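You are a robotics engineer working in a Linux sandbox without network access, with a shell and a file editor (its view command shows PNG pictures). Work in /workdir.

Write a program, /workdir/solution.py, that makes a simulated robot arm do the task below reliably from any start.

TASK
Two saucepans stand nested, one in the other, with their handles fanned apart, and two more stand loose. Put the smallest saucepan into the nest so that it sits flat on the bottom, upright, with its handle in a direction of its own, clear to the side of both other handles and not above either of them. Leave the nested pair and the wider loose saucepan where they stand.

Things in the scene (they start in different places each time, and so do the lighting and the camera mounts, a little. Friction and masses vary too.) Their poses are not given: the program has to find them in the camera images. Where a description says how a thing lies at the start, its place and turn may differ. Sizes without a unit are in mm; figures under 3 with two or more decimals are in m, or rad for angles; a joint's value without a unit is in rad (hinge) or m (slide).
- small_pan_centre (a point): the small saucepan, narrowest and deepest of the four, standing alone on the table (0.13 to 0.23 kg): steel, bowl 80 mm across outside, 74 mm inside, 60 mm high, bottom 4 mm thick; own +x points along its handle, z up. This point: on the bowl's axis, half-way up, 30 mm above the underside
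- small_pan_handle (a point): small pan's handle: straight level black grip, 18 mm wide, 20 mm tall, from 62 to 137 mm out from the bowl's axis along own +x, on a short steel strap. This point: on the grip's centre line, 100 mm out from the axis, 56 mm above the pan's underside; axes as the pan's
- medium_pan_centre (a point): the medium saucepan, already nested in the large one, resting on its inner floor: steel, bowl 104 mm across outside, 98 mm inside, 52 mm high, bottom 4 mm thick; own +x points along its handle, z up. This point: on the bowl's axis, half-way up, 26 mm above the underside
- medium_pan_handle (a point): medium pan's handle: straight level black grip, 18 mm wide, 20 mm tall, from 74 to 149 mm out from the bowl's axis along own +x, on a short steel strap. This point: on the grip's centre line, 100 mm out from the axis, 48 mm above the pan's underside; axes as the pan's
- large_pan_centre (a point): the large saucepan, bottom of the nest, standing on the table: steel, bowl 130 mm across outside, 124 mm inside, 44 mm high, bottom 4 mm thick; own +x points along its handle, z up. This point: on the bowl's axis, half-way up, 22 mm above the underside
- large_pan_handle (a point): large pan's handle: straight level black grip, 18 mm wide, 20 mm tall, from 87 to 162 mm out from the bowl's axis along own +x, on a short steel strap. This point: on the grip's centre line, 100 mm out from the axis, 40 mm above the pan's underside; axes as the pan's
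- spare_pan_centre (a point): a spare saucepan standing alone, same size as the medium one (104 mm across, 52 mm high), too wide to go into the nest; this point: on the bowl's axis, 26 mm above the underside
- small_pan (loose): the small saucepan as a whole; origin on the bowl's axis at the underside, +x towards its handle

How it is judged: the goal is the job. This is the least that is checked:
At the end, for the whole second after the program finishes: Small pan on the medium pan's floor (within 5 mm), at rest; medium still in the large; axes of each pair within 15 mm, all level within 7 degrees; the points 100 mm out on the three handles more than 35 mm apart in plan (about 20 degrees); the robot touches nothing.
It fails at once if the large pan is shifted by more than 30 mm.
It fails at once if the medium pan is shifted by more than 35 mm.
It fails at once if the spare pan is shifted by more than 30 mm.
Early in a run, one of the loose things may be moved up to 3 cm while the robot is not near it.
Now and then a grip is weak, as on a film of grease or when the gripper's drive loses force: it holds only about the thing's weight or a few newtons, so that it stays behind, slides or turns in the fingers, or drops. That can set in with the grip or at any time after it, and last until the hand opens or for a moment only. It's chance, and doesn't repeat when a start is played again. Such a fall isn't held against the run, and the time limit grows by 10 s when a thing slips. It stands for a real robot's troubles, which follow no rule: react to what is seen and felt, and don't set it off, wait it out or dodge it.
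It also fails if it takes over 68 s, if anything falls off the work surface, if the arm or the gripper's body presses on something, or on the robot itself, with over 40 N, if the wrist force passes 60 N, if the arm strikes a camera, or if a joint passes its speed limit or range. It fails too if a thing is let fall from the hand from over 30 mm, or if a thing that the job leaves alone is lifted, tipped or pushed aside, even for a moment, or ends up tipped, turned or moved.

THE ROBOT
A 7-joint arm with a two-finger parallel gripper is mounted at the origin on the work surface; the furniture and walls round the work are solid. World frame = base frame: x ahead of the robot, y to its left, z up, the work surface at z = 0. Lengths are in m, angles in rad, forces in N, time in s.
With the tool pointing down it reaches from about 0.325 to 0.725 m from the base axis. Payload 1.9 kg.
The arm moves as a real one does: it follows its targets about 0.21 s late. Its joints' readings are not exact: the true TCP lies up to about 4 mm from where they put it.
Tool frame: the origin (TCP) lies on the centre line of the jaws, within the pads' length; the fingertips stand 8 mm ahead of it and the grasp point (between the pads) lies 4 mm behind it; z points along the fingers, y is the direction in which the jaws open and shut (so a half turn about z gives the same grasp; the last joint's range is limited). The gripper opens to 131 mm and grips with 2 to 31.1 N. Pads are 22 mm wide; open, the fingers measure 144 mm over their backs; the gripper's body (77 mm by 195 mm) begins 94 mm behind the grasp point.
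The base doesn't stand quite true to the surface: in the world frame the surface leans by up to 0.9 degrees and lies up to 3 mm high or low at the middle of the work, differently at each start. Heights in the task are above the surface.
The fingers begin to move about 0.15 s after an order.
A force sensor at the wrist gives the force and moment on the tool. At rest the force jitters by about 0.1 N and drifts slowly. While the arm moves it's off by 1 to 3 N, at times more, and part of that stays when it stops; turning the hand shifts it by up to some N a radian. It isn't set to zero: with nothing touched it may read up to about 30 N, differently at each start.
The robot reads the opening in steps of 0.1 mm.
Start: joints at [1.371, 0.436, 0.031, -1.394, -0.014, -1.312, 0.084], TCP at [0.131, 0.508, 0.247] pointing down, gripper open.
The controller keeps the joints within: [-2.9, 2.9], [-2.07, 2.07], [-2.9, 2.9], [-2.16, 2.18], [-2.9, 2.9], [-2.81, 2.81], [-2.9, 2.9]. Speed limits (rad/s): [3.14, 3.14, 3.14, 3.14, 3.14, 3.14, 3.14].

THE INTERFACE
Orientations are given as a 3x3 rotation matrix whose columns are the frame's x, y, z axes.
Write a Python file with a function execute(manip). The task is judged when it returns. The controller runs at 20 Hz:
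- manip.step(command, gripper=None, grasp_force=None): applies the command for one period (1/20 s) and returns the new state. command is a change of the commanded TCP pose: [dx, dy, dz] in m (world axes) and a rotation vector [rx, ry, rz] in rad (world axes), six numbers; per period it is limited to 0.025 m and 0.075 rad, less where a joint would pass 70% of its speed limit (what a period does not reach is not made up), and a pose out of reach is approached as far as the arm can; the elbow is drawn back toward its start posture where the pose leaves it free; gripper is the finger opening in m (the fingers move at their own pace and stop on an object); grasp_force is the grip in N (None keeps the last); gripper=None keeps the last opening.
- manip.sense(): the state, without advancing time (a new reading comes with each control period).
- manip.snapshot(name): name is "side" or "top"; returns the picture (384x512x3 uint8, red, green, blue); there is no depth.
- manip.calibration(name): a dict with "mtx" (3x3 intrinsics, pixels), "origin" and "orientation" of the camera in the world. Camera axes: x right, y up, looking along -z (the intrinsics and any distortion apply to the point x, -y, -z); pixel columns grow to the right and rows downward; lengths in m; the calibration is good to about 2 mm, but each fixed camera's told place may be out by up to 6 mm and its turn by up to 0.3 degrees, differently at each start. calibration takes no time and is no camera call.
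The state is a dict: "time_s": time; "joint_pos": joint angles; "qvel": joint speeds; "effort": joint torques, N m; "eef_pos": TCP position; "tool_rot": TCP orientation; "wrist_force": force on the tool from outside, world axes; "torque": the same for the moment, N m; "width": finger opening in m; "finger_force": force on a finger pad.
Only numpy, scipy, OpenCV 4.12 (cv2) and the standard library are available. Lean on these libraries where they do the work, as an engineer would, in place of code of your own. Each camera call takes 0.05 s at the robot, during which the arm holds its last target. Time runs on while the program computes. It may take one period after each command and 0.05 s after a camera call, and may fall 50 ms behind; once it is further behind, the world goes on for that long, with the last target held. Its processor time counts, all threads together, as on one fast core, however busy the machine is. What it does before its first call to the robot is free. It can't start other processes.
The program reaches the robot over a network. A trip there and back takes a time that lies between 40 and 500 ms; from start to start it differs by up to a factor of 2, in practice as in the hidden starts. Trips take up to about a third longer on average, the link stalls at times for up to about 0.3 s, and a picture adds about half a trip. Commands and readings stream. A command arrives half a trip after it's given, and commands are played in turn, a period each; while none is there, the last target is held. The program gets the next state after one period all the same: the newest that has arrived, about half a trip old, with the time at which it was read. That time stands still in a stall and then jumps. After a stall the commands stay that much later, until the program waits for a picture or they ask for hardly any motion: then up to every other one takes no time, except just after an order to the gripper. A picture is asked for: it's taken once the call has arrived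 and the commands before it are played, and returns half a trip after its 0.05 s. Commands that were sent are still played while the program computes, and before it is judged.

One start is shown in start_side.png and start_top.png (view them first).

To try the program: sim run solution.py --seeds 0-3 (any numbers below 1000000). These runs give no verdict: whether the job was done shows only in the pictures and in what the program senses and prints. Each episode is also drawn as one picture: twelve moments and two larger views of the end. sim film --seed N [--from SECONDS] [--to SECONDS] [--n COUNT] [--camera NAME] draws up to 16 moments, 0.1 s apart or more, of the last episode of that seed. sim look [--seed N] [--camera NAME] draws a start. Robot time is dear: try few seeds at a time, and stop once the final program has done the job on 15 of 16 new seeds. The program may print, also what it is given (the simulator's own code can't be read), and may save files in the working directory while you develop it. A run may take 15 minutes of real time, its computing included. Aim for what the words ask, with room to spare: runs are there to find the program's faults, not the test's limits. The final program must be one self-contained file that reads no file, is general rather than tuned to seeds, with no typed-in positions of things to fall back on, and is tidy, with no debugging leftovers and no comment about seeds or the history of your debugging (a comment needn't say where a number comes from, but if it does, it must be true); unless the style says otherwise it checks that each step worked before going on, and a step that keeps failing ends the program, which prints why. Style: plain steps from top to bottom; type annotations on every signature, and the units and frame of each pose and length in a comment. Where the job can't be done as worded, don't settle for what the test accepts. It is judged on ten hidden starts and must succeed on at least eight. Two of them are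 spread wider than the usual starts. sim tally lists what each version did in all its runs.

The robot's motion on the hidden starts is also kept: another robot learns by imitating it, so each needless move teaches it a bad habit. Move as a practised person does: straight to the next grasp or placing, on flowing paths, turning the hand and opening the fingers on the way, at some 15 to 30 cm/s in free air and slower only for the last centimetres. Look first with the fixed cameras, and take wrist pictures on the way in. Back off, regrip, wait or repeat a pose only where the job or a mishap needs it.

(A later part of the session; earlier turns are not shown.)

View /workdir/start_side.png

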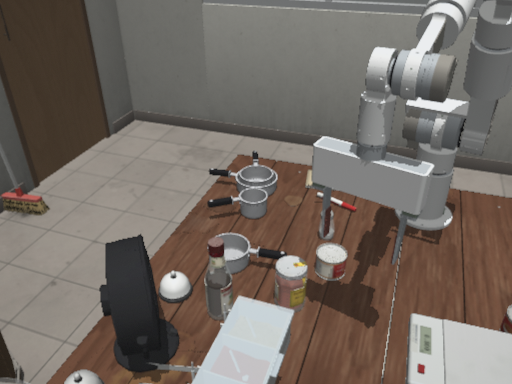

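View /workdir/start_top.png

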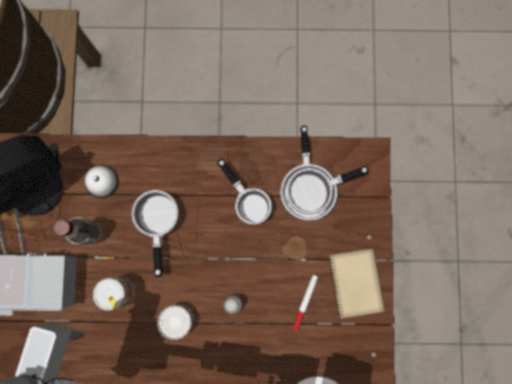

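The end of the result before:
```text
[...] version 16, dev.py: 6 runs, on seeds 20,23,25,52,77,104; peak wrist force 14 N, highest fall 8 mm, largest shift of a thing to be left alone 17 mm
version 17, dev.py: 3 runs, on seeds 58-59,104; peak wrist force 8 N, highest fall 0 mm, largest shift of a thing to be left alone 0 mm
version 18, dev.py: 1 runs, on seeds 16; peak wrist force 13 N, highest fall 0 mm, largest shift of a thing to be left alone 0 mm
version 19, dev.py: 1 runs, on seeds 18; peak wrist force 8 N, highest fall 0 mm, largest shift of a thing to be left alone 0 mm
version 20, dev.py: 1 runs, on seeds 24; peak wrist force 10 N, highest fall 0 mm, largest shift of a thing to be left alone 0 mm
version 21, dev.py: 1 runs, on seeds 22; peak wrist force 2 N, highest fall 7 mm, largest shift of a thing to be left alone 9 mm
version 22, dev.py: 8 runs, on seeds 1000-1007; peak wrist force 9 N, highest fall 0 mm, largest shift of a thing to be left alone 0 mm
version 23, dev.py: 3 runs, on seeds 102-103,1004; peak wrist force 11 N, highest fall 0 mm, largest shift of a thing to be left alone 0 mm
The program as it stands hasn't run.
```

```bash
cd /workdir && sed -n 304,660p solution.py
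```

```bash
cd /workdir && cat t9.py lg.py harness.py; python3 t9.py 1004 103 102 1000 1001 1002 1003
```

```text
    found, possible = np.sum([evidence(camera, pan, pan.pos[None], pan.rot[None]) for camera in cameras], axis=(0, 2))
    return float(found / (possible + 0.1))


def maximise(score: Callable[[np.ndarray], np.ndarray], spread: np.ndarray, count: int) -> tuple[np.ndarray, float]:
    """The best offset within +-spread and its score, by a search with `count` samples a round."""
    rng = np.random.default_rng(0)
    tried = rng.uniform(-1, 1, (4 * count, len(spread)))
    tried[0] = 0
    scores = score(tried * spread)
    for _ in range(10):
        keep = np.argsort(-scores)[:max(10, count // 12)]
        scatter = tried[keep].std(0) * rng.uniform(0.1, 1.1, (count, 1)) * rng.normal(size=(count, len(spread)))
        fresh = np.clip(tried[rng.choice(keep, count)] + scatter, -1, 1)
        tried, scores = np.r_[tried[keep], fresh], np.r_[scores[keep], score(fresh * spread)]
    return tried[np.argmax(scores)] * spread, float(scores.max())


def fit(cameras: tuple[Camera, ...], pan: Pan, shift: float, rise: float = 0.0,
        swing: tuple[float, float, float] = (0.0, 0.0, 0.1), count: int = 50) -> tuple[Pan, float]:
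    """The pan at the nearby pose that best matches the pictures, and the confidence.

    Searched are +-shift m in plan and +-rise m in height (world), and +-swing rad about the
    pan's own axes through the middle of its rim.
    """
    middle = pan.height * UP  # m, pan's frame

    def poses(offsets: np.ndarray) -> tuple[np.ndarray, np.ndarray]:
        rot = pan.rot @ Rotation.from_rotvec(offsets[:, 3:]).as_matrix()
        return pan.point(middle) + offsets[:, :3] - rot @ middle, rot

    best, _ = maximise(lambda offsets: match(cameras, pan, *poses(offsets)), np.r_[shift, shift, rise, swing], count)
    pos, rot = poses(best[None])
    found = pan._replace(pos=pos[0], rot=rot[0])
    return found, confidence(cameras, found)


def common_shift(cameras: tuple[Camera, ...], pans: list[Pan], spread: list[float]) -> tuple[np.ndarray, float]:
    """The shift (m, world, within +-spread) that best fits all the pans, and how much the match gains."""
    def score(shifts: np.ndarray) -> np.ndarray:
        return np.mean([match(cameras, pan, pan.pos + shifts, pan.rot[None]) for pan in pans], axis=0)

    shift, best = maximise(score, np.array(spread), 70)
    return shift, best - float(score(np.zeros((1, 3)))[0])


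def find_rims(top: Camera, pan: Pan) -> list[Pan]:
    """The pan put at those places on the table where the top picture best shows a disc of its size."""
    plan = top.plan_view(top.blue, pan.height)
    slope_u, slope_v = cv2.Sobel(plan, -1, 1, 0), cv2.Sobel(plan, -1, 0, 1)
    weight = top.plan_view(top.clear, pan.height) / (cv2.magnitude(slope_u, slope_v) + 1.0)
    v, u = np.mgrid[-25:26, -25:26]  # cells
    band = np.exp(-(np.hypot(u, v) - (pan.radius + 0.003) / CELL) ** 2)
    votes = -cv2.filter2D(slope_u * weight, -1, band * u) - cv2.filter2D(slope_v * weight, -1, band * v)
    rows, columns = np.nonzero(votes == cv2.dilate(votes, np.ones((15, 15))))
    best = np.argsort(-votes[rows, columns])[:8]
    return [pan._replace(pos=np.array([PLAN_X[rows[i]], PLAN_Y[columns[i]], 0.0])) for i in best]


YAWS = np.linspace(-np.pi, np.pi, 120, endpoint=False)  # rad, world: handle directions that are tried


def find_upright(cameras: tuple[Camera, ...], places: list[Pan], rise: float = 0.0) -> tuple[Pan, float]:
    """The pan at that one of the places which shows both its bowl and its handle, and the confidence.

    Its height may be off by +-rise m (world).
    """
    scores = np.array([match(cameras, place, place.pos[None], turn(YAWS)) for place in places])
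    place, yaw = np.unravel_index(np.argmax(scores), scores.shape)
    return fit(cameras, places[place]._replace(rot=turn(YAWS[yaw])), 0.005, rise)


def find_loose(top: Camera, pan: Pan, name: str, others: list[Pan]) -> Pan:
    """The pan of this size that stands on the table apart from the others."""
    places = [place for place in find_rims(top, pan)
              if all(plan_length(place.pos - other.pos) > other.radius for other in others)]
    found, score = find_upright((top,), places)
    if score < PLAUSIBLE:
        raise StepFailed(f"the {name} pan is not to be seen on the table")
    return found


def shows_handle(top: Camera, pan: Pan) -> bool:
    """Whether the pan's handle shows clearly better where it is than in most other directions."""
    scores = match((top,), pan, pan.pos[None], pan.rot @ turn(np.r_[0, YAWS[::4]]))
    return bool(scores[0] > np.median(scores) + 0.055)


def find_nested(top: Camera, large: Pan) -> tuple[Pan, Pan]:
    """The large pan and the medium one in it, each turned towards its own handle."""
    def candidates(pan: Pan, shift: float) -> list[tuple[Pan, float]]:
        """The pan fitted, within +-shift m, to each of the three likeliest handles."""
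        scores = match((top,), pan, pan.pos[None], turn(YAWS))
        peaks = np.argsort(-scores * (scores == maximum_filter1d(scores, 7, mode="wrap")))[:3]
        return [fit((top,), pan._replace(rot=rot), shift) for rot in turn(YAWS[peaks])]

    medium = MEDIUM._replace(pos=large.pos + BOTTOM * UP, nested=True)
    outers, inners = candidates(large, 0.002), candidates(medium, 0.010)
    pairs = [(outer_score + inner_score, outer, inner)
             for (outer, outer_score), (inner, inner_score) in product(outers, inners)
             if abs(wrap(outer.yaw - inner.yaw)) > 0.3]
    _, large, medium = max(pairs, key=lambda pair: pair[0])
    if not (shows_handle(top, large) and shows_handle(top, medium)):
        raise StepFailed("the nest's two handles are not both to be seen")
    return large, medium


def survey(cameras: Cameras) -> tuple[Scene, Pan]:
    """Find all four pans, and bring the two cameras into agreement on them."""
    cameras.look()
    top, side = cameras
    large = find_loose(top, LARGE, "large", [])
    spare = find_loose(top, MEDIUM, "spare", [large])
    small = find_loose(top, SMALL, "small", [large, spare])
    large, medium = find_nested(top, large)

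    # Once the cameras agree, the two views together give each pan's height on the leaning table.
    side.origin -= common_shift((side,), [large, medium, spare, small], [0.025, 0.0, 0.025])[0]
    large, small = (fit(cameras, pan, 0.003, 0.008, (0, 0, 0))[0] for pan in (large, small))
    medium, _ = fit(cameras, medium._replace(pos=large.pos + BOTTOM * UP), 0.010, 0.002, count=100)
    return Scene(large, medium, spare, top.bare_table(small)), small


def find_held(cameras: Cameras, expected: Pan, tcp: np.ndarray) -> tuple[Pan, float]:
    """The pan in the fingers at `tcp` (m, world), level or swung about the jaws' axis, and the confidence.

    Poses far from the expected one need more evidence, as the arm may hide or shade much of the pan.
    """
    level = turn(expected.yaw)
    pivot = tcp + 0.004 * UP  # m, world: middle of the handle between the pads
    own = expected.rot.T @ (pivot - expected.pos)  # m, pan's frame: the same point

    def poses(guesses: np.ndarray) -> tuple[np.ndarray, np.ndarray]:
        """Each guess: droop (rad), slide along the handle (m), and the cameras' error (m, world)."""
        rot = level @ Rotation.from_rotvec(np.outer(guesses[:, 0], [0, -1, 0])).as_matrix()
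        return pivot + guesses[:, 2:] - rot @ own - rot[:, :, 0] * guesses[:, 1:2], rot

    def search(droop: float, droop_range: float, slide: float) -> tuple[Pan, float]:
        def score(offsets: np.ndarray) -> np.ndarray:
            guesses = centre + offsets
            surprise = ((guesses[:, 1:] / [0.020, 0.006, 0.006, 0.003]) ** 2).sum(1)
            return match(cameras, expected, *poses(guesses)) - 0.003 * surprise

        centre = np.array([droop, slide / 2, 0, 0, 0])
        best, value = maximise(score, np.array([droop_range, slide / 2, 0.012, 0.015, 0.008]), 90)
        pos, rot = poses(centre + best[None])
        return expected._replace(pos=pos[0], rot=rot[0]), value

    held, held_score = search(0.0, 0.01, 0.0)
    if confidence(cameras, held) < SURE + 0.05:
        swung, swung_score = max((search(droop, 0.15, 0.03 * abs(droop)) for droop in np.arange(-0.15, 1.4, 0.25)),
                                 key=lambda candidate: candidate[1])
        held = swung if swung_score > held_score + 0.012 else held
    return held, confidence(cameras, held)


def track_nest(cameras: Cameras, scene: Scene) -> Scene:
    """The scene with the nest where the latest pictures show it, should it have been moved."""
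    shift, gain = common_shift(cameras, [scene.large, scene.medium], [0.033, 0.033, 0.0])  # m, world
    if gain < 0.025:
        return scene
    large, medium = (pan._replace(pos=pan.pos + shift) for pan in (scene.large, scene.medium))
    return scene._replace(large=large, medium=medium)


def find_fallen(cameras: Cameras, scene: Scene) -> tuple[Pan, float]:
    """The small pan wherever it has come to rest, upright or leaning on a pan, and the confidence."""
    bowls = [scene.medium, scene.spare]
    for camera in cameras:
        camera.ignore_handles([scene.large, *bowls])
    places = [place for place in find_rims(cameras.top, SMALL)
              if all(plan_length(place.pos - bowl.pos) > bowl.radius for bowl in bowls)]
    upright, leaning = [find_upright(cameras, places, 0.008)], []
    for bowl, yaw in product(bowls, YAWS[::12]):
        inside = SMALL._replace(pos=bowl.pos + BOTTOM * UP, rot=turn(yaw), nested=True)
        upright.append(fit(cameras, inside, 0.012, 0.003, (0, 0, 0.35)))
        guess, _ = fit(cameras, inside._replace(pos=inside.pos + 0.014 * UP), 0.035, 0.018, (0.6, 0.6, 0.35), 200)
        leaning.append(fit(cameras, guess, 0.006, 0.006, (0.15, 0.15, 0.1)))
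    found = upright + [(pan, score - 0.05) for pan, score in leaning]
    found = [(pan, score if shows_handle(cameras.top, pan) else 0.0) for pan, score in found]
    return max(found, key=lambda candidate: candidate[1])


# ---------------------------------------------------------------- moving


class Arm:
    """Smooth motion of the commanded TCP pose, and what the wrist and fingers feel."""

    def __init__(self, manip: Any) -> None:
        self.manip = manip
        self.readings = [manip.sense()]
        self.pos = np.array(self.state["eef_pos"])  # m, world: commanded TCP position
        self.rot = np.array(self.state["tool_rot"])  # commanded tool frame in the world
        self.start = (self.pos, self.rot)  # m and 3x3, world: a TCP pose out of the cameras' way
        self.zero = np.zeros(6)  # N and N m, world: what the wrist reads with an empty hand
        self.order: dict[str, float] = {}

    @property
    def state(self) -> dict[str, Any]:
        """The newest reading."""
        return self.readings[-1]

    @property
    def holding(self) -> bool:
        """Whether the fingers are shut on something as thick as the handle."""
        return 0.012 < self.state["width"] < 0.030

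    def load(self, state: dict[str, Any]) -> np.ndarray:
        """Force and moment on the hand (N and N m, world) in one reading."""
        return np.r_[state["wrist_force"], state["torque"]] - self.zero

    def wrench(self, newest: int) -> np.ndarray:
        """The median load (N and N m, world) of the newest readings."""
        return np.median([self.load(state) for state in self.readings[-newest:]], axis=0)

    def tare(self, newest: int) -> None:
        """Take the newest readings as those of the empty hand."""
        self.zero = self.zero + self.wrench(newest)

    def fingers(self, opening: float, force: float = FIRM) -> None:
        """Order an opening (m) and a grip (N); the order goes out with the next step."""
        self.order = {"gripper": opening, "grasp_force": force}

    def step(self, pos: np.ndarray, rot: np.ndarray) -> None:
        """Command a TCP pose (m and 3x3, world) for one period."""
        state = self.manip.step(np.r_[pos - self.pos, Rotation.from_matrix(rot @ self.rot.T).as_rotvec()], **self.order)
        self.pos, self.rot, self.order = pos, rot, {}
        if state["time_s"] > self.state["time_s"]:
            self.readings.append(state)

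    def wait(self, seconds: float, until: Callable[[], bool] = lambda: False, sink: float = 0.0) -> bool:
        """Hold the pose, or sink at `sink` m/s, for at most so long. True if `until` came about."""
        for _ in range(round(seconds / PERIOD)):
            self.step(self.pos - sink * PERIOD * UP, self.rot)
            if until():
                return True
        return False

    def settle(self) -> None:
        """Wait for rest and take the measured pose as the commanded one, which can drift from it."""
        if np.abs(self.manip.sense()["qvel"]).max() > 0.03:
            self.wait(0.6, lambda: np.abs(self.state["qvel"]).max() < 0.03)
        self.readings.append(self.manip.sense())
        self.pos, self.rot = np.array(self.state["eef_pos"]), np.array(self.state["tool_rot"])

    def spin_to(self, pos: np.ndarray, rot: np.ndarray) -> float:
        """The least turn (rad, about world z) to a TCP pose (m, world) that the last joint allows."""
        spin = wrap(bearing(rot[:, 0]) - bearing(self.rot[:, 0]))
        joint = self.last_joint(pos, spin)
        return spin + 2 * np.pi * np.round(joint / (2 * np.pi))

    def last_joint(self, pos: np.ndarray, spin: float) -> float:
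        """About where the last joint (rad) is once the TCP is at pos (m, world), turned by `spin` rad."""
        return wrap(bearing(self.pos) - bearing(self.rot[:, 0])) + wrap(bearing(pos) - bearing(self.pos)) - spin

    def move(self, pos: np.ndarray, rot: np.ndarray, over: float | None = None, blend: float = 0.06,
             lever: np.ndarray = np.zeros(3), speed: float = FAST, gently: float = 0.0,
             until: Callable[[], bool] = lambda: False) -> bool:
        """Go to a TCP pose (m and 3x3, world) in one flowing motion. True if `until` cut it short.

        With `over` (m, world z) the path crosses at that height, its corners rounded over `blend` m.
        The hand turns about the point `lever` (m, tool frame). The first `gently` m are slow.
        """
        spin = self.spin_to(pos, rot)
        lean = Rotation.from_matrix(turn(-spin) @ rot @ self.rot.T).as_rotvec()
        first, last = np.r_[self.pos + self.rot @ lever, 0.0], np.r_[pos + rot @ lever, 1.0]  # m, world; share turned
        keys = np.array([first, last] if over is None else [first, first, last, last])
        if over is not None:
            keys[1:3, 2] += np.maximum(over - np.array([self.pos[2], pos[2]]), 0)
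        scale = [1, 1, 1, TURN_LENGTH * (abs(spin) + np.linalg.norm(lean))]
        along = np.r_[0, np.cumsum(np.linalg.norm(np.diff(keys, axis=0) * scale, axis=1) + 1e-6)]  # m
        marks = np.arange(-blend, along[-1] + blend, 0.001)  # m
        path = np.array([np.interp(marks, along, column) for column in keys.T]).T
        path = uniform_filter1d(path, round(blend / 0.001), axis=0, mode="nearest")
        rots = turn(spin * path[:, 3]) @ Rotation.from_rotvec(np.outer(path[:, 3], lean)).as_matrix() @ self.rot
        return self.follow(path[:, :3] - rots @ lever, rots, speed, gently, until)

    def follow(self, points: np.ndarray, rots: np.ndarray, speed: float, gently: float,
               until: Callable[[], bool]) -> bool:
        """Run through closely spaced TCP poses (m and 3x3, world) from rest to rest; see move()."""
        turns = Rotation.from_matrix(rots[1:] @ rots[:-1].transpose(0, 2, 1)).as_rotvec()  # rad, world
        shifts = np.diff(points, axis=0)  # m, world
        lengths = np.maximum(np.linalg.norm(shifts, axis=1), TURN_LENGTH * np.linalg.norm(turns, axis=1)) + 1e-9  # m
        along = np.cumsum(lengths) - lengths / 2  # m
        bend = np.linalg.norm(np.gradient(shifts / lengths[:, None], along, axis=0), axis=1)  # 1/m
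        limit = np.minimum(np.where(along < gently, SLOW, speed) ** 2, ACCELERATION / (bend + 1e-6))  # (m/s)^2
        behind, ahead = 2 * ACCELERATION * along, 2 * ACCELERATION * (lengths.sum() - along)  # (m/s)^2
        speeding = behind + np.minimum.accumulate(np.minimum(limit - behind, 0))
        braking = ahead + np.minimum.accumulate(np.minimum(limit - ahead, 0)[::-1])[::-1]
        speeds = np.sqrt(np.maximum(np.minimum(speeding, braking), CREEP**2))  # m/s
        times = np.r_[0, np.cumsum(lengths / speeds)]  # s
        ticks = np.linspace(0, times[-1], int(times[-1] / PERIOD) + 2)[1:]
        for mark in np.interp(ticks, times, np.arange(len(times))):
            i = min(int(mark), len(lengths) - 1)
            part = mark - i
            self.step(points[i] + part * shifts[i], Rotation.from_rotvec(part * turns[i]).as_matrix() @ rots[i])
            if until():
                return True
        return False


class Hold(NamedTuple):
    """How the level pan sits in the hand."""

    pos: np.ndarray  # m, pan's frame: the TCP
    rot: np.ndarray  # the tool frame in the pan's frame
    opening: float  # m between the fingers before they shut

    def tcp(self, pan: Pan) -> tuple[np.ndarray, np.ndarray]:
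        """The TCP pose (m and 3x3, world) that goes with the pan's."""
        return pan.point(self.pos), pan.rot @ self.rot

    def pan(self, arm: Arm) -> Pan:
        """The small pan where the commanded TCP pose puts it."""
        rot = arm.rot @ self.rot.T
        return SMALL._replace(pos=arm.pos - rot @ self.pos, rot=rot)


# ---------------------------------------------------------------- the steps


def in_nest(scene: Scene, yaw: float, above: float = 0.0) -> Pan:
    """The small pan centred `above` m over the nest's floor, its handle towards `yaw` (rad, world)."""
    return SMALL._replace(pos=scene.medium.pos + (BOTTOM + above) * UP, rot=turn(yaw))


def handle_spacing(scene: Scene, yaw: float) -> float:
    """Angle (rad) from a direction (rad, world) to the nearer of the nest's two handles."""
    return min(abs(wrap(yaw - pan.yaw)) for pan in (scene.large, scene.medium))


def grasp_point(top: Camera, scene: Scene, small: Pan) -> tuple[np.ndarray, float]:
    """Where to take the handle (m, pan's frame), as near the bowl as there is room, and the opening (m)."""
    along, across = np.meshgrid(np.linspace(-0.016, 0.016, 9), np.arange(-0.05, 0.051, 0.002))  # m, pan's frame
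    patch = np.c_[along.ravel(), across.ravel(), np.full(along.size, GRASP_HEIGHT)]
    taken = sample(scene.bare, top.project(small.point(patch + np.outer(GRASP_OUT, [1, 0, 0])[:, None]))) < 0.5
    room = np.where(taken, np.abs(patch[:, 1]), np.inf).min(1)  # m from the handle's middle to a neighbour
    play = np.clip((room - GRIP_WIDTH / 2 - FINGER) / 2, 0.0, PLAY)  # m on both sides of a finger
    best = np.argmax(play - 0.1 * GRASP_OUT)
    return np.array([GRASP_OUT[best], 0.0, GRASP_HEIGHT]), GRIP_WIDTH + 2 * max(play[best], 0.007)


def plan(arm: Arm, top: Camera, scene: Scene, small: Pan, ways: list[np.ndarray]) -> tuple[Hold, float]:
    """Choose the grasp, from `ways` (tool frames in the pan's), and the handle's direction (rad, world).

    Wanted: wide of the other handles, little turning, and the bowl in the top camera's sight.
    """
    point, opening = grasp_point(top, scene, small)
    holds = [Hold(point, way, opening) for way in ways]
    options = []
    for yaw in YAWS[::2]:
        goal, spacing = in_nest(scene, yaw, ENTRY), handle_spacing(scene, yaw)
        place, place_rot = holds[0].tcp(goal)  # m and 3x3, world
        if spacing < 0.95 or not REACH[0] < plan_length(place) < REACH[1]:
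            continue
        if scene.spare.gap(goal.handle()) < 0.025 or scene.spare.gap(place[None]) < 0.045:
```

```text
from tv import *
import glob
np.set_printoptions(precision=2)
for f in sorted(glob.glob('data/run*.pkl')):
    s=f[8:-4]
    if sys.argv[1:] and s not in sys.argv: continue
    L=[x[2] for x in pickle.load(open(f,'rb'))['log']]
    S=[x for x in L if x['fn'] in('carry','lower_into_nest')]
    ev=[(round(b['time_s'],1),round(b['eef_pos'][2],3),round(b['width']*1e3,1),round(b['finger_force'],1)) for a,b in zip([None]+S,S) if a is None or abs(a['finger_force']-b['finger_force'])>.3]
    print(s,[tuple(map(float,x)) for x in ev[:6]])
import pickle,sys,numpy as np
d=pickle.load(open(f'data/run{sys.argv[1]}.pkl','rb'))
a,b,k=float(sys.argv[2]),float(sys.argv[3]),int(sys.argv[4])
c=np.array(d['pics'][1][2]['eef_pos'])
z=np.median([np.r_[s['wrist_force'],s['torque']] for _,_,s in d['log'] if s['fn']=='grasp'][:12],0)
f=lambda v,p,w=7:' '.join(f'{x:{w}.{p}f}' for x in v)
for i,(u,g,s) in enumerate(d['log']):
    c=c+u[:3]
    if a<=s['time_s']<=b and (i%k==0 or g is not None): print(f"{s['time_s']:5.2f}",s['fn'][:4],f(s['eef_pos']*1e3,1,5),f"c{c[2]*1e3:.0f} y{np.degrees(np.arctan2(s['tool_rot'][1,0],s['tool_rot'][0,0])):.0f}",'F',f(s['wrist_force']-z[:3],1,4),'T',f(1e3*s['tool_rot'].T@(s['torque']-z[3:]),0,4),f"| {s['width']*1e3:.1f} {s['finger_force']:.1f}",g if g is not None else '')

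import pickle as _pk, traceback as _tb, sys as _sys
np.set_printoptions(precision=1,suppress=True)
_execute = execute
_FAULT = None
_calls=[]
_r=None
def _desc(x):
    if isinstance(x,Pan): return f"Pan({x.pos*1e3} yaw {np.degrees(x.yaw):.0f} tilt {np.degrees(x.tilt):.1f})"
    if isinstance(x,Scene): return f"L {_desc(x.large)} M {_desc(x.medium)}"
    if isinstance(x,Hold): return 'hold%+d out %.3f open %.3f'%(x.rot[0,0],x.pos[0],x.opening)
    if isinstance(x,tuple): return ' '.join(map(_desc,x))
    if isinstance(x,np.ndarray): return str(x*1e3)
    return f'{x:.3f}' if isinstance(x,float) else str(x)
_stack=[]
def _wrap(n):
    f=globals()[n]
    def g(*a,**k):
        _stack.append(n)
        try: o=f(*a,**k)
        finally: _stack.pop()
        if o is not None and n not in("fit","reach","lower_into_nest","recover") or n=="fit" and _stack[-1] in('reach','check_placed','find_held'): print(f"{_r.sense()['time_s']:5.1f} {n}: {_desc(o)}")
        return o
    globals()[n]=g
for _n in 'survey plan reach grasp carry find_held lower_into_nest check_placed find_fallen free_place set_down recover fit'.split(): _wrap(_n)
class _Rec:
    def __init__(s,m): s.m=m; s.log=[]; s.pics=[]; s.cal={}; s.n=None; s.over=False; s.force=31.
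    def step(s,c,gripper=None,grasp_force=None):
        g,f=gripper,grasp_force
        if _FAULT and not s.over:
            when,after,dur,drop=_FAULT
            if f is not None: s.force=f
            if s.n is None and when in _stack and (when!='grasp' or g==0): s.n=0
            if s.n is not None:
                k=s.n-after; s.n+=1
                if k==0: print('   FAULT',_FAULT,s.sense()['time_s'])
                if k>=0:
                    if g: s.over=True
                    elif k<dur: f=2.
                    elif drop and k<dur+drop: g=.028
                    else: g,f,s.over=0.,s.force,True
        st=s.m.step(c,gripper=g,grasp_force=f); s.log.append((np.array(c),gripper,dict(st,fn=_stack[0] if _stack else ''))); return st
    def sense(s): return s.m.sense()
    def snapshot(s,n):
        p=s.m.snapshot(n); s.pics.append((n,p,dict(s.m.sense(),fn=_stack[0]),len(s.log))); return p
    def calibration(s,n):
        s.cal[n]=s.m.calibration(n); return s.m.calibration(n)
def execute(manip):
    global _r
    r=_r=_Rec(manip)
    try: _execute(r)
    except Exception: print(_tb.format_exc())
    finally: _pk.dump(dict(log=r.log,pics=r.pics,cal=r.cal),open('data/r_%d.pkl'%int(abs(r.cal['top']['origin'][0])*1e7),'wb')); print('REC r_%d'%int(abs(r.cal['top']['origin'][0])*1e7))
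1000 [(6.0, 0.051, 18.0, 30.5), (6.1, 0.05, 17.8, 29.3), (6.7, 0.062, 17.8, 31.0)]
1001 [(5.8, 0.053, 17.8, 30.9)]
1002 [(5.1, 0.05, 18.2, 29.9)]
1003 [(5.4, 0.054, 17.9, 30.7)]
1004 [(6.8, 0.051, 20.0, 2.8), (7.2, 0.051, 19.0, 28.6)]
102 [(6.2, 0.052, 19.7, 2.8), (6.5, 0.052, 18.8, 29.3), (6.8, 0.053, 18.7, 28.9)]
103 [(6.8, 0.051, 19.3, 2.9), (7.3, 0.052, 18.4, 30.2)]
```

```bash
cd /workdir && python3 lg.py 1004 5.9 8.2 1; python3 lg.py 1004 8.2 15 10; echo; python3 lg.py 102 5.4 7.0 1;  echo; python3 lg.py 103 6.2 7.5 1
```

```text
 5.93 gras 549.4 273.3  95.6 c51 y27 F -0.2 -0.0  0.1 T    5  -22    3 | 46.0 0.0 0.0
 5.98 gras 546.8 272.8  93.3 c51 y27 F -0.0  0.3  0.4 T    2  -20  -12 | 46.0 0.0 
 5.98 gras 546.8 272.8  93.3 c51 y27 F -0.0  0.3  0.4 T    2  -20  -12 | 46.0 0.0 
 6.03 gras 544.9 272.4  90.0 c51 y27 F  0.0  0.0  0.4 T    9  -21   10 | 46.0 0.0 
 6.08 gras 543.6 271.9  85.6 c51 y27 F  0.3 -0.2  0.3 T   -6  -27    4 | 46.0 0.0 
 6.20 gras 541.6 271.8  72.3 c51 y27 F -0.1  0.2 -0.9 T   -2   -3   -7 | 46.0 0.0 
 6.25 gras 540.5 272.2  66.2 c51 y27 F -0.4  0.5 -0.3 T   12   -8    5 | 46.0 0.0 
 6.27 gras 540.2 272.2  64.4 c51 y27 F -0.1  0.1 -0.3 T   26   -5  -13 | 46.0 0.0 
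 6.31 gras 539.9 272.2  60.5 c51 y27 F -0.3  0.3 -0.3 T   10    2   11 | 46.0 0.0 
 6.36 gras 539.9 271.9  57.0 c51 y27 F  0.1  0.4 -0.8 T  -15    9  -14 | 46.0 0.0 
 6.41 gras 540.0 271.6  54.7 c51 y27 F  0.0  0.1 -0.3 T    6  -10   -4 | 46.0 0.0 
 6.52 gras 540.4 271.7  52.6 c51 y27 F  0.1  0.0 -0.2 T   -1    9    5 | 46.0 0.0 
 6.58 gras 540.5 271.7  52.0 c51 y27 F  0.2  0.0 -0.2 T   -1   -4   17 | 41.3 0.0 
 6.63 gras 540.5 272.0  51.8 c51 y27 F  0.0  0.4 -0.1 T   51   13   -6 | 32.8 0.1 
 6.68 gras 540.5 272.0  51.5 c51 y27 F -0.4  0.4  0.1 T   44   10  -12 | 22.7 0.1 
 6.70 gras 540.5 272.0  51.4 c51 y27 F  0.1 -0.2  1.3 T   89   19   52 | 20.1 4.1 
 6.75 gras 540.5 272.0  51.3 c51 y27 F -0.3  0.4  1.3 T  110  -17   16 | 20.0 2.8 
 6.80 carr 540.5 272.1  51.2 c52 y27 F  0.1  0.8  1.7 T  151   -2   28 | 20.0 2.8 0.0
 6.86 carr 540.7 272.1  51.1 c54 y27 F -0.0  0.8  2.2 T  168   12   11 | 20.0 2.8 
 6.91 carr 540.6 272.1  51.1 c56 y27 F -0.0  0.9  2.1 T  186   17   27 | 20.0 2.8 
 6.96 carr 540.6 272.1  51.1 c59 y27 F  0.0  0.9  2.1 T  187   41   29 | 20.0 2.8 
 7.03 carr 540.6 272.1  51.1 c61 y27 F  0.1  0.9  2.2 T  204   50   24 | 20.0 2.8 
 7.08 carr 540.6 272.0  51.1 c64 y27 F  0.2  1.1  2.3 T  186   66   20 | 20.0 2.8 
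 7.12 carr 540.6 272.0  51.1 c66 y27 F  0.2  0.9  2.3 T  189   71   43 | 20.0 2.8 
 7.15 carr 540.6 272.0  51.1 c69 y27 F  0.3  1.1  2.3 T  207   84   41 | 20.0 2.8 
 7.20 carr 540.6 272.0  51.2 c71 y27 F  0.3  1.2  2.5 T  222   95   22 | 20.0 2.8 
 7.25 carr 540.4 272.2  51.2 c74 y27 F -0.0  2.2  3.1 T  410   22  -37 | 19.0 28.6 
 7.28 carr 540.4 271.8  51.2 c76 y27 F  0.3  0.8  2.7 T  218   -7   48 | 19.0 28.7 
 7.33 carr 540.4 271.7  51.2 c78 y27 F -0.1  1.0  3.0 T  280   -7   33 | 19.0 28.7 
 7.38 carr 540.4 271.7  51.2 c81 y27 F -0.0  1.0  2.0 T  238   -9   38 | 19.0 28.7 
 7.47 carr 539.5 270.9  51.6 c83 y27 F -0.2  0.1 -1.9 T  -18   83   -9 | 19.0 28.5 
 7.52 carr 538.9 270.3  52.6 c86 y27 F -0.2 -0.1 -2.0 T   -7   85    3 | 19.0 28.6 
 7.57 carr 538.8 270.1  54.6 c90 y27 F -0.1 -0.3 -2.2 T   -4   74    2 | 19.0 28.6 
 7.62 carr 539.1 270.5  57.3 c95 y27 F  0.1  0.1 -1.7 T  -14   83   -3 | 19.0 28.6 
 7.67 carr 539.6 270.9  60.1 c102 y27 F  0.1  0.1 -1.7 T    3  112  -21 | 19.0 28.6 
 7.71 carr 539.8 271.1  62.3 c110 y27 F -0.4  0.1 -1.9 T  -20  102   20 | 19.0 28.6 
 7.76 carr 539.9 271.2  64.9 c119 y27 F -0.0  0.2 -1.8 T   -1   98    5 | 19.0 28.6 
 7.81 carr 540.0 271.3  67.5 c130 y27 F  0.1  0.4 -1.9 T   -6   99   -8 | 19.0 28.6 
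 7.87 carr 540.1 271.4  70.4 c142 y27 F -0.4 -0.1 -1.9 T  -14   78   -6 | 19.0 28.6 
 7.92 carr 540.1 271.4  73.0 c152 y27 F -0.0  0.0 -1.4 T   -6  100   15 | 19.0 28.6 
 7.97 carr 540.2 271.5  75.5 c160 y27 F  0.2  0.2 -1.4 T   -1   79    3 | 19.0 28.6 
 7.99 carr 540.2 271.5  76.7 c167 y27 F -0.1  0.4 -1.6 T   -9  100   -2 | 19.0 28.6 
 8.04 carr 540.2 271.5  79.2 c172 y27 F  0.2 -0.0 -1.9 T   -8   89    6 | 19.0 28.6 
 8.09 carr 540.2 271.5  81.8 c176 y27 F -0.1  0.2 -2.3 T  -17  110  -12 | 19.0 28.6 
 8.12 carr 540.1 271.5  83.6 c178 y27 F -0.0  0.4 -2.2 T  -11   91   -7 | 19.0 28.6 
 8.18 carr 539.9 271.4  87.0 c180 y27 F -0.0 -0.0 -2.4 T   -9   94   -6 | 19.0 28.6 
 8.22 carr 539.8 271.4  91.4 c180 y27 F -0.2  0.0 -2.1 T    6   97    3 | 19.0 28.6 
 8.77 carr 537.9 258.0 172.7 c180 y29 F  0.1  0.4 -1.2 T   25  117   16 | 19.0 28.6 
 9.23 carr 514.8 164.6 182.3 c152 y43 F -0.1 -0.4 -1.2 T  -13   66    1 | 19.0 28.6 
11.35 lowe 479.4  44.2 125.7 c119 y60 F  0.3  0.2 -1.3 T   31  117   12 | 19.0 28.6 
11.85 lowe 481.0  47.1 122.1 c80 y60 F  0.3  0.6 -1.5 T   22  137   17 | 19.0 28.6 
12.28 lowe 482.5  49.2  93.5 c57 y60 F  0.6  0.1 -1.9 T   21  136   21 | 19.0 28.6 
12.82 lowe 482.2  49.3  59.6 c55 y60 F  0.1  0.1 -1.7 T   28  137  -17 | 19.0 28.6 
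13.35  482.7  49.6  56.4 c58 y60 F -0.5  1.0  2.9 T  251   76   41 | 19.0 28.6 0.046
13.78  483.1  50.3  55.6 c58 y60 F -0.6  2.6 10.1 T  641   22  101 | 19.0 28.8 
14.36  482.0  49.2  57.4 c96 y60 F  0.2  0.3 -0.3 T   30   21   11 | 46.0 0.0 

 5.42 gras 479.6 134.1  93.9 c44 y95 F  0.0  0.8  0.9 T   10    1   -5 | 46.0 0.0 
 5.44 gras 479.2 134.0  91.5 c44 y95 F -0.2  0.3  1.3 T    9   13    6 | 46.0 0.0 
 5.47 gras 478.8 133.6  87.9 c44 y95 F -0.2  0.6  0.5 T  -20    4   22 | 46.0 0.0 0.0
 5.53 gras 477.9 132.9  81.5 c44 y95 F  0.1  0.3  0.0 T   -6   -4  -14 | 46.0 0.0 
 5.61 gras 476.7 133.2  70.8 c44 y95 F -0.8 -0.3 -0.3 T   -0   17   19 | 46.0 0.0 
 5.66 gras 476.3 133.3  65.2 c44 y95 F -0.4  0.2 -0.0 T   -4   22   -3 | 46.0 0.0 
 5.69 gras 476.1 133.2  62.1 c44 y95 F  0.0  0.5  0.2 T    9   15  -13 | 46.0 0.0 
 5.74 gras 476.0 132.9  58.3 c44 y95 F -0.2  0.6 -0.0 T    3    0   -3 | 46.0 0.0 
 5.82 gras 476.0 132.9  54.8 c44 y95 F -0.3  0.3 -0.3 T    7   -3   14 | 46.0 0.0 
 5.87 gras 476.2 133.0  53.6 c44 y95 F -0.4  0.4  0.1 T   17    3   13 | 46.0 0.0 
 5.88 gras 476.2 133.1  53.4 c44 y95 F -0.2  0.2 -0.2 T  -22    8    6 | 46.0 0.0 
 5.92 gras 476.3 133.2  52.8 c44 y95 F -0.2 -0.1  0.2 T    2   11   -2 | 46.0 0.0 
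 5.97 gras 476.4 133.2  52.4 c44 y95 F -0.1  0.0 -0.1 T   -7    4    1 | 41.3 0.0 
 6.06 gras 476.1 132.9  52.0 c44 y95 F -0.5 -0.1 -0.1 T   79  -18    1 | 26.2 0.1 
 6.10 gras 476.3 132.9  51.9 c44 y95 F -0.1 -0.1  0.2 T   73   22  -91 | 19.8 2.9 
 6.15 gras 476.2 133.0  51.9 c44 y95 F -0.7  0.2  0.8 T  109   -8  -13 | 19.7 2.8 
 6.20 carr 476.3 132.9  51.8 c45 y95 F -0.6 -0.1  1.3 T  101  -15  -12 | 19.7 2.8 0.0
 6.27 carr 476.3 132.9  51.8 c47 y95 F -0.6 -0.0  1.5 T  139  -15  -21 | 19.8 2.8 
 6.32 carr 476.3 132.8  51.7 c50 y95 F -0.9 -0.2  2.0 T  158  -24  -27 | 19.8 2.8 
 6.37 carr 476.3 132.8  51.7 c52 y95 F -0.6 -0.2  2.2 T  167  -21  -37 | 19.7 2.9 
 6.42 carr 476.4 132.7  51.6 c55 y95 F -0.6 -0.4  2.3 T  172  -52  -30 | 19.7 2.9 
 6.42 carr 476.4 132.7  51.6 c57 y95 F -0.7 -0.3  2.3 T  163  -45  -41 | 19.7 2.9 
 6.45 carr 476.4 132.7  51.6 c60 y95 F -0.7 -0.3  2.4 T  166  -64  -32 | 19.7 2.9 
 6.48 carr 476.1 132.6  51.5 c62 y95 F -1.7 -0.7  3.0 T  370  120 -285 | 18.8 29.3 
 6.48 carr 476.1 132.6  51.5 c65 y95 F -1.7 -0.7  3.0 T  370  120 -285 | 18.8 29.3 
 6.48 carr 476.1 132.6  51.5 c67 y95 F -1.7 -0.7  3.0 T  370  120 -285 | 18.8 29.3 
 6.48 carr 476.1 132.6  51.5 c70 y95 F -1.7 -0.7  3.0 T  370  120 -285 | 18.8 29.3 
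 6.75 carr 474.9 133.1  53.1 c72 y95 F -0.8  0.2 -1.8 T   10  -98   -7 | 18.7 28.9 
 6.80 carr 474.4 132.7  54.7 c75 y95 F -0.7  0.3 -1.8 T   47 -136  -20 | 18.7 28.9 
 6.85 carr 475.4 132.8  56.3 c77 y95 F -0.0  0.2 -1.7 T  -41 -118   12 | 18.7 28.9 
 6.91 carr 475.9 133.0  57.6 c80 y95 F -0.2  0.2 -1.6 T  -45 -115    7 | 18.7 28.9 
 6.96 carr 475.8 133.0  58.2 c83 y95 F -0.1  0.2 -1.9 T  -12 -101   12 | 18.7 28.9 
 7.00 carr 475.5 132.9  58.7 c88 y95 F -0.4  0.3 -2.4 T   -6 -107   -2 | 18.7 28.9 

 6.23 gras 593.6 276.1  61.1 c52 y-52 F  0.0 -0.1  0.2 T   15    3  -12 | 46.0 0.0 
 6.33 gras 592.5 275.8  55.0 c52 y-52 F -0.2 -0.2 -0.5 T  -14  -14    1 | 46.0 0.0 
 6.38 gras 592.6 275.9  53.7 c52 y-52 F  0.2  0.1 -0.3 T  -10   -1    5 | 46.0 0.0 
 6.42 gras 592.8 275.9  53.2 c52 y-52 F  0.1  0.2 -0.1 T    0   -7    7 | 46.0 0.0 
 6.42 gras 592.8 275.9  53.2 c52 y-52 F  0.1  0.2 -0.1 T    0   -7    7 | 46.0 0.0 
 6.47 gras 593.1 275.8  52.9 c52 y-52 F -0.1  0.4  0.3 T   -4  -19   17 | 46.0 0.0 
 6.52 gras 593.1 275.8  52.1 c52 y-52 F  0.3  0.3  0.1 T    9   -6    8 | 41.3 0.0 
 6.57 gras 592.7 275.7  51.3 c52 y-52 F -0.0 -0.1 -0.3 T   -3  -22  -16 | 32.8 0.0 
 6.68 gras 592.7 275.7  51.2 c52 y-52 F -0.1 -0.2 -0.8 T   22   25   12 | 19.3 2.9 
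 6.74 gras 592.7 275.7  51.2 c52 y-52 F -0.2 -0.3 -0.8 T  -18   25   -2 | 19.3 2.9 
 6.79 carr 592.7 275.7  51.3 c52 y-52 F -0.1 -0.1 -0.9 T  -10    2  -13 | 19.3 2.9 0.0
 6.84 carr 592.7 275.8  51.4 c55 y-52 F -0.3 -0.2 -0.7 T   -6   14   10 | 19.3 2.9 
 6.89 carr 592.8 275.9  51.4 c57 y-52 F -0.3 -0.1 -0.9 T  -12  -17  -13 | 19.3 2.9 
 6.94 carr 592.8 275.9  51.5 c60 y-52 F -0.1  0.0 -1.1 T   -1   -7  -25 | 19.3 2.9 
 6.99 carr 592.8 275.9  51.5 c62 y-52 F -0.2  0.1 -1.0 T    5    6  -16 | 19.3 2.9 
 6.99 carr 592.8 275.9  51.5 c65 y-52 F -0.2  0.1 -1.0 T    5    6  -16 | 19.3 2.9 
 7.01 carr 592.8 276.0  51.5 c67 y-52 F -0.0 -0.0 -1.1 T   -1  -17  -12 | 19.3 2.9 
 7.06 carr 592.8 276.0  51.6 c70 y-52 F -0.2  0.1 -1.0 T   -9   -9  -17 | 19.3 2.9 
 7.11 carr 592.8 276.0  51.6 c72 y-52 F -0.2  0.1 -1.0 T   27  -14   -7 | 19.3 2.9 
 7.21 carr 592.8 276.0  51.6 c74 y-52 F -0.1  0.2 -1.1 T    1  -32  -15 | 19.3 2.9 
 7.26 carr 592.8 276.0  51.6 c77 y-52 F -0.2  0.3 -0.9 T   -3  -21   -4 | 19.3 2.9 
 7.35 carr 592.9 275.9  51.6 c79 y-52 F  0.9  0.2 -1.9 T  136   15    9 | 18.4 30.2 
 7.40 carr 593.1 275.9  51.7 c82 y-52 F  0.3  0.3 -1.5 T   55   29   29 | 18.4 30.2 
 7.42 carr 593.0 275.8  51.7 c84 y-52 F -0.2  0.3 -1.2 T   26   23    7 | 18.4 30.2 
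 7.42 carr 593.0 275.8  51.7 c87 y-52 F -0.2  0.3 -1.2 T   26   23    7 | 18.4 30.2 
 7.47 carr 593.0 275.9  51.9 c91 y-52 F  0.1  0.4 -1.7 T   46   44   -6 | 18.4 30.2
```

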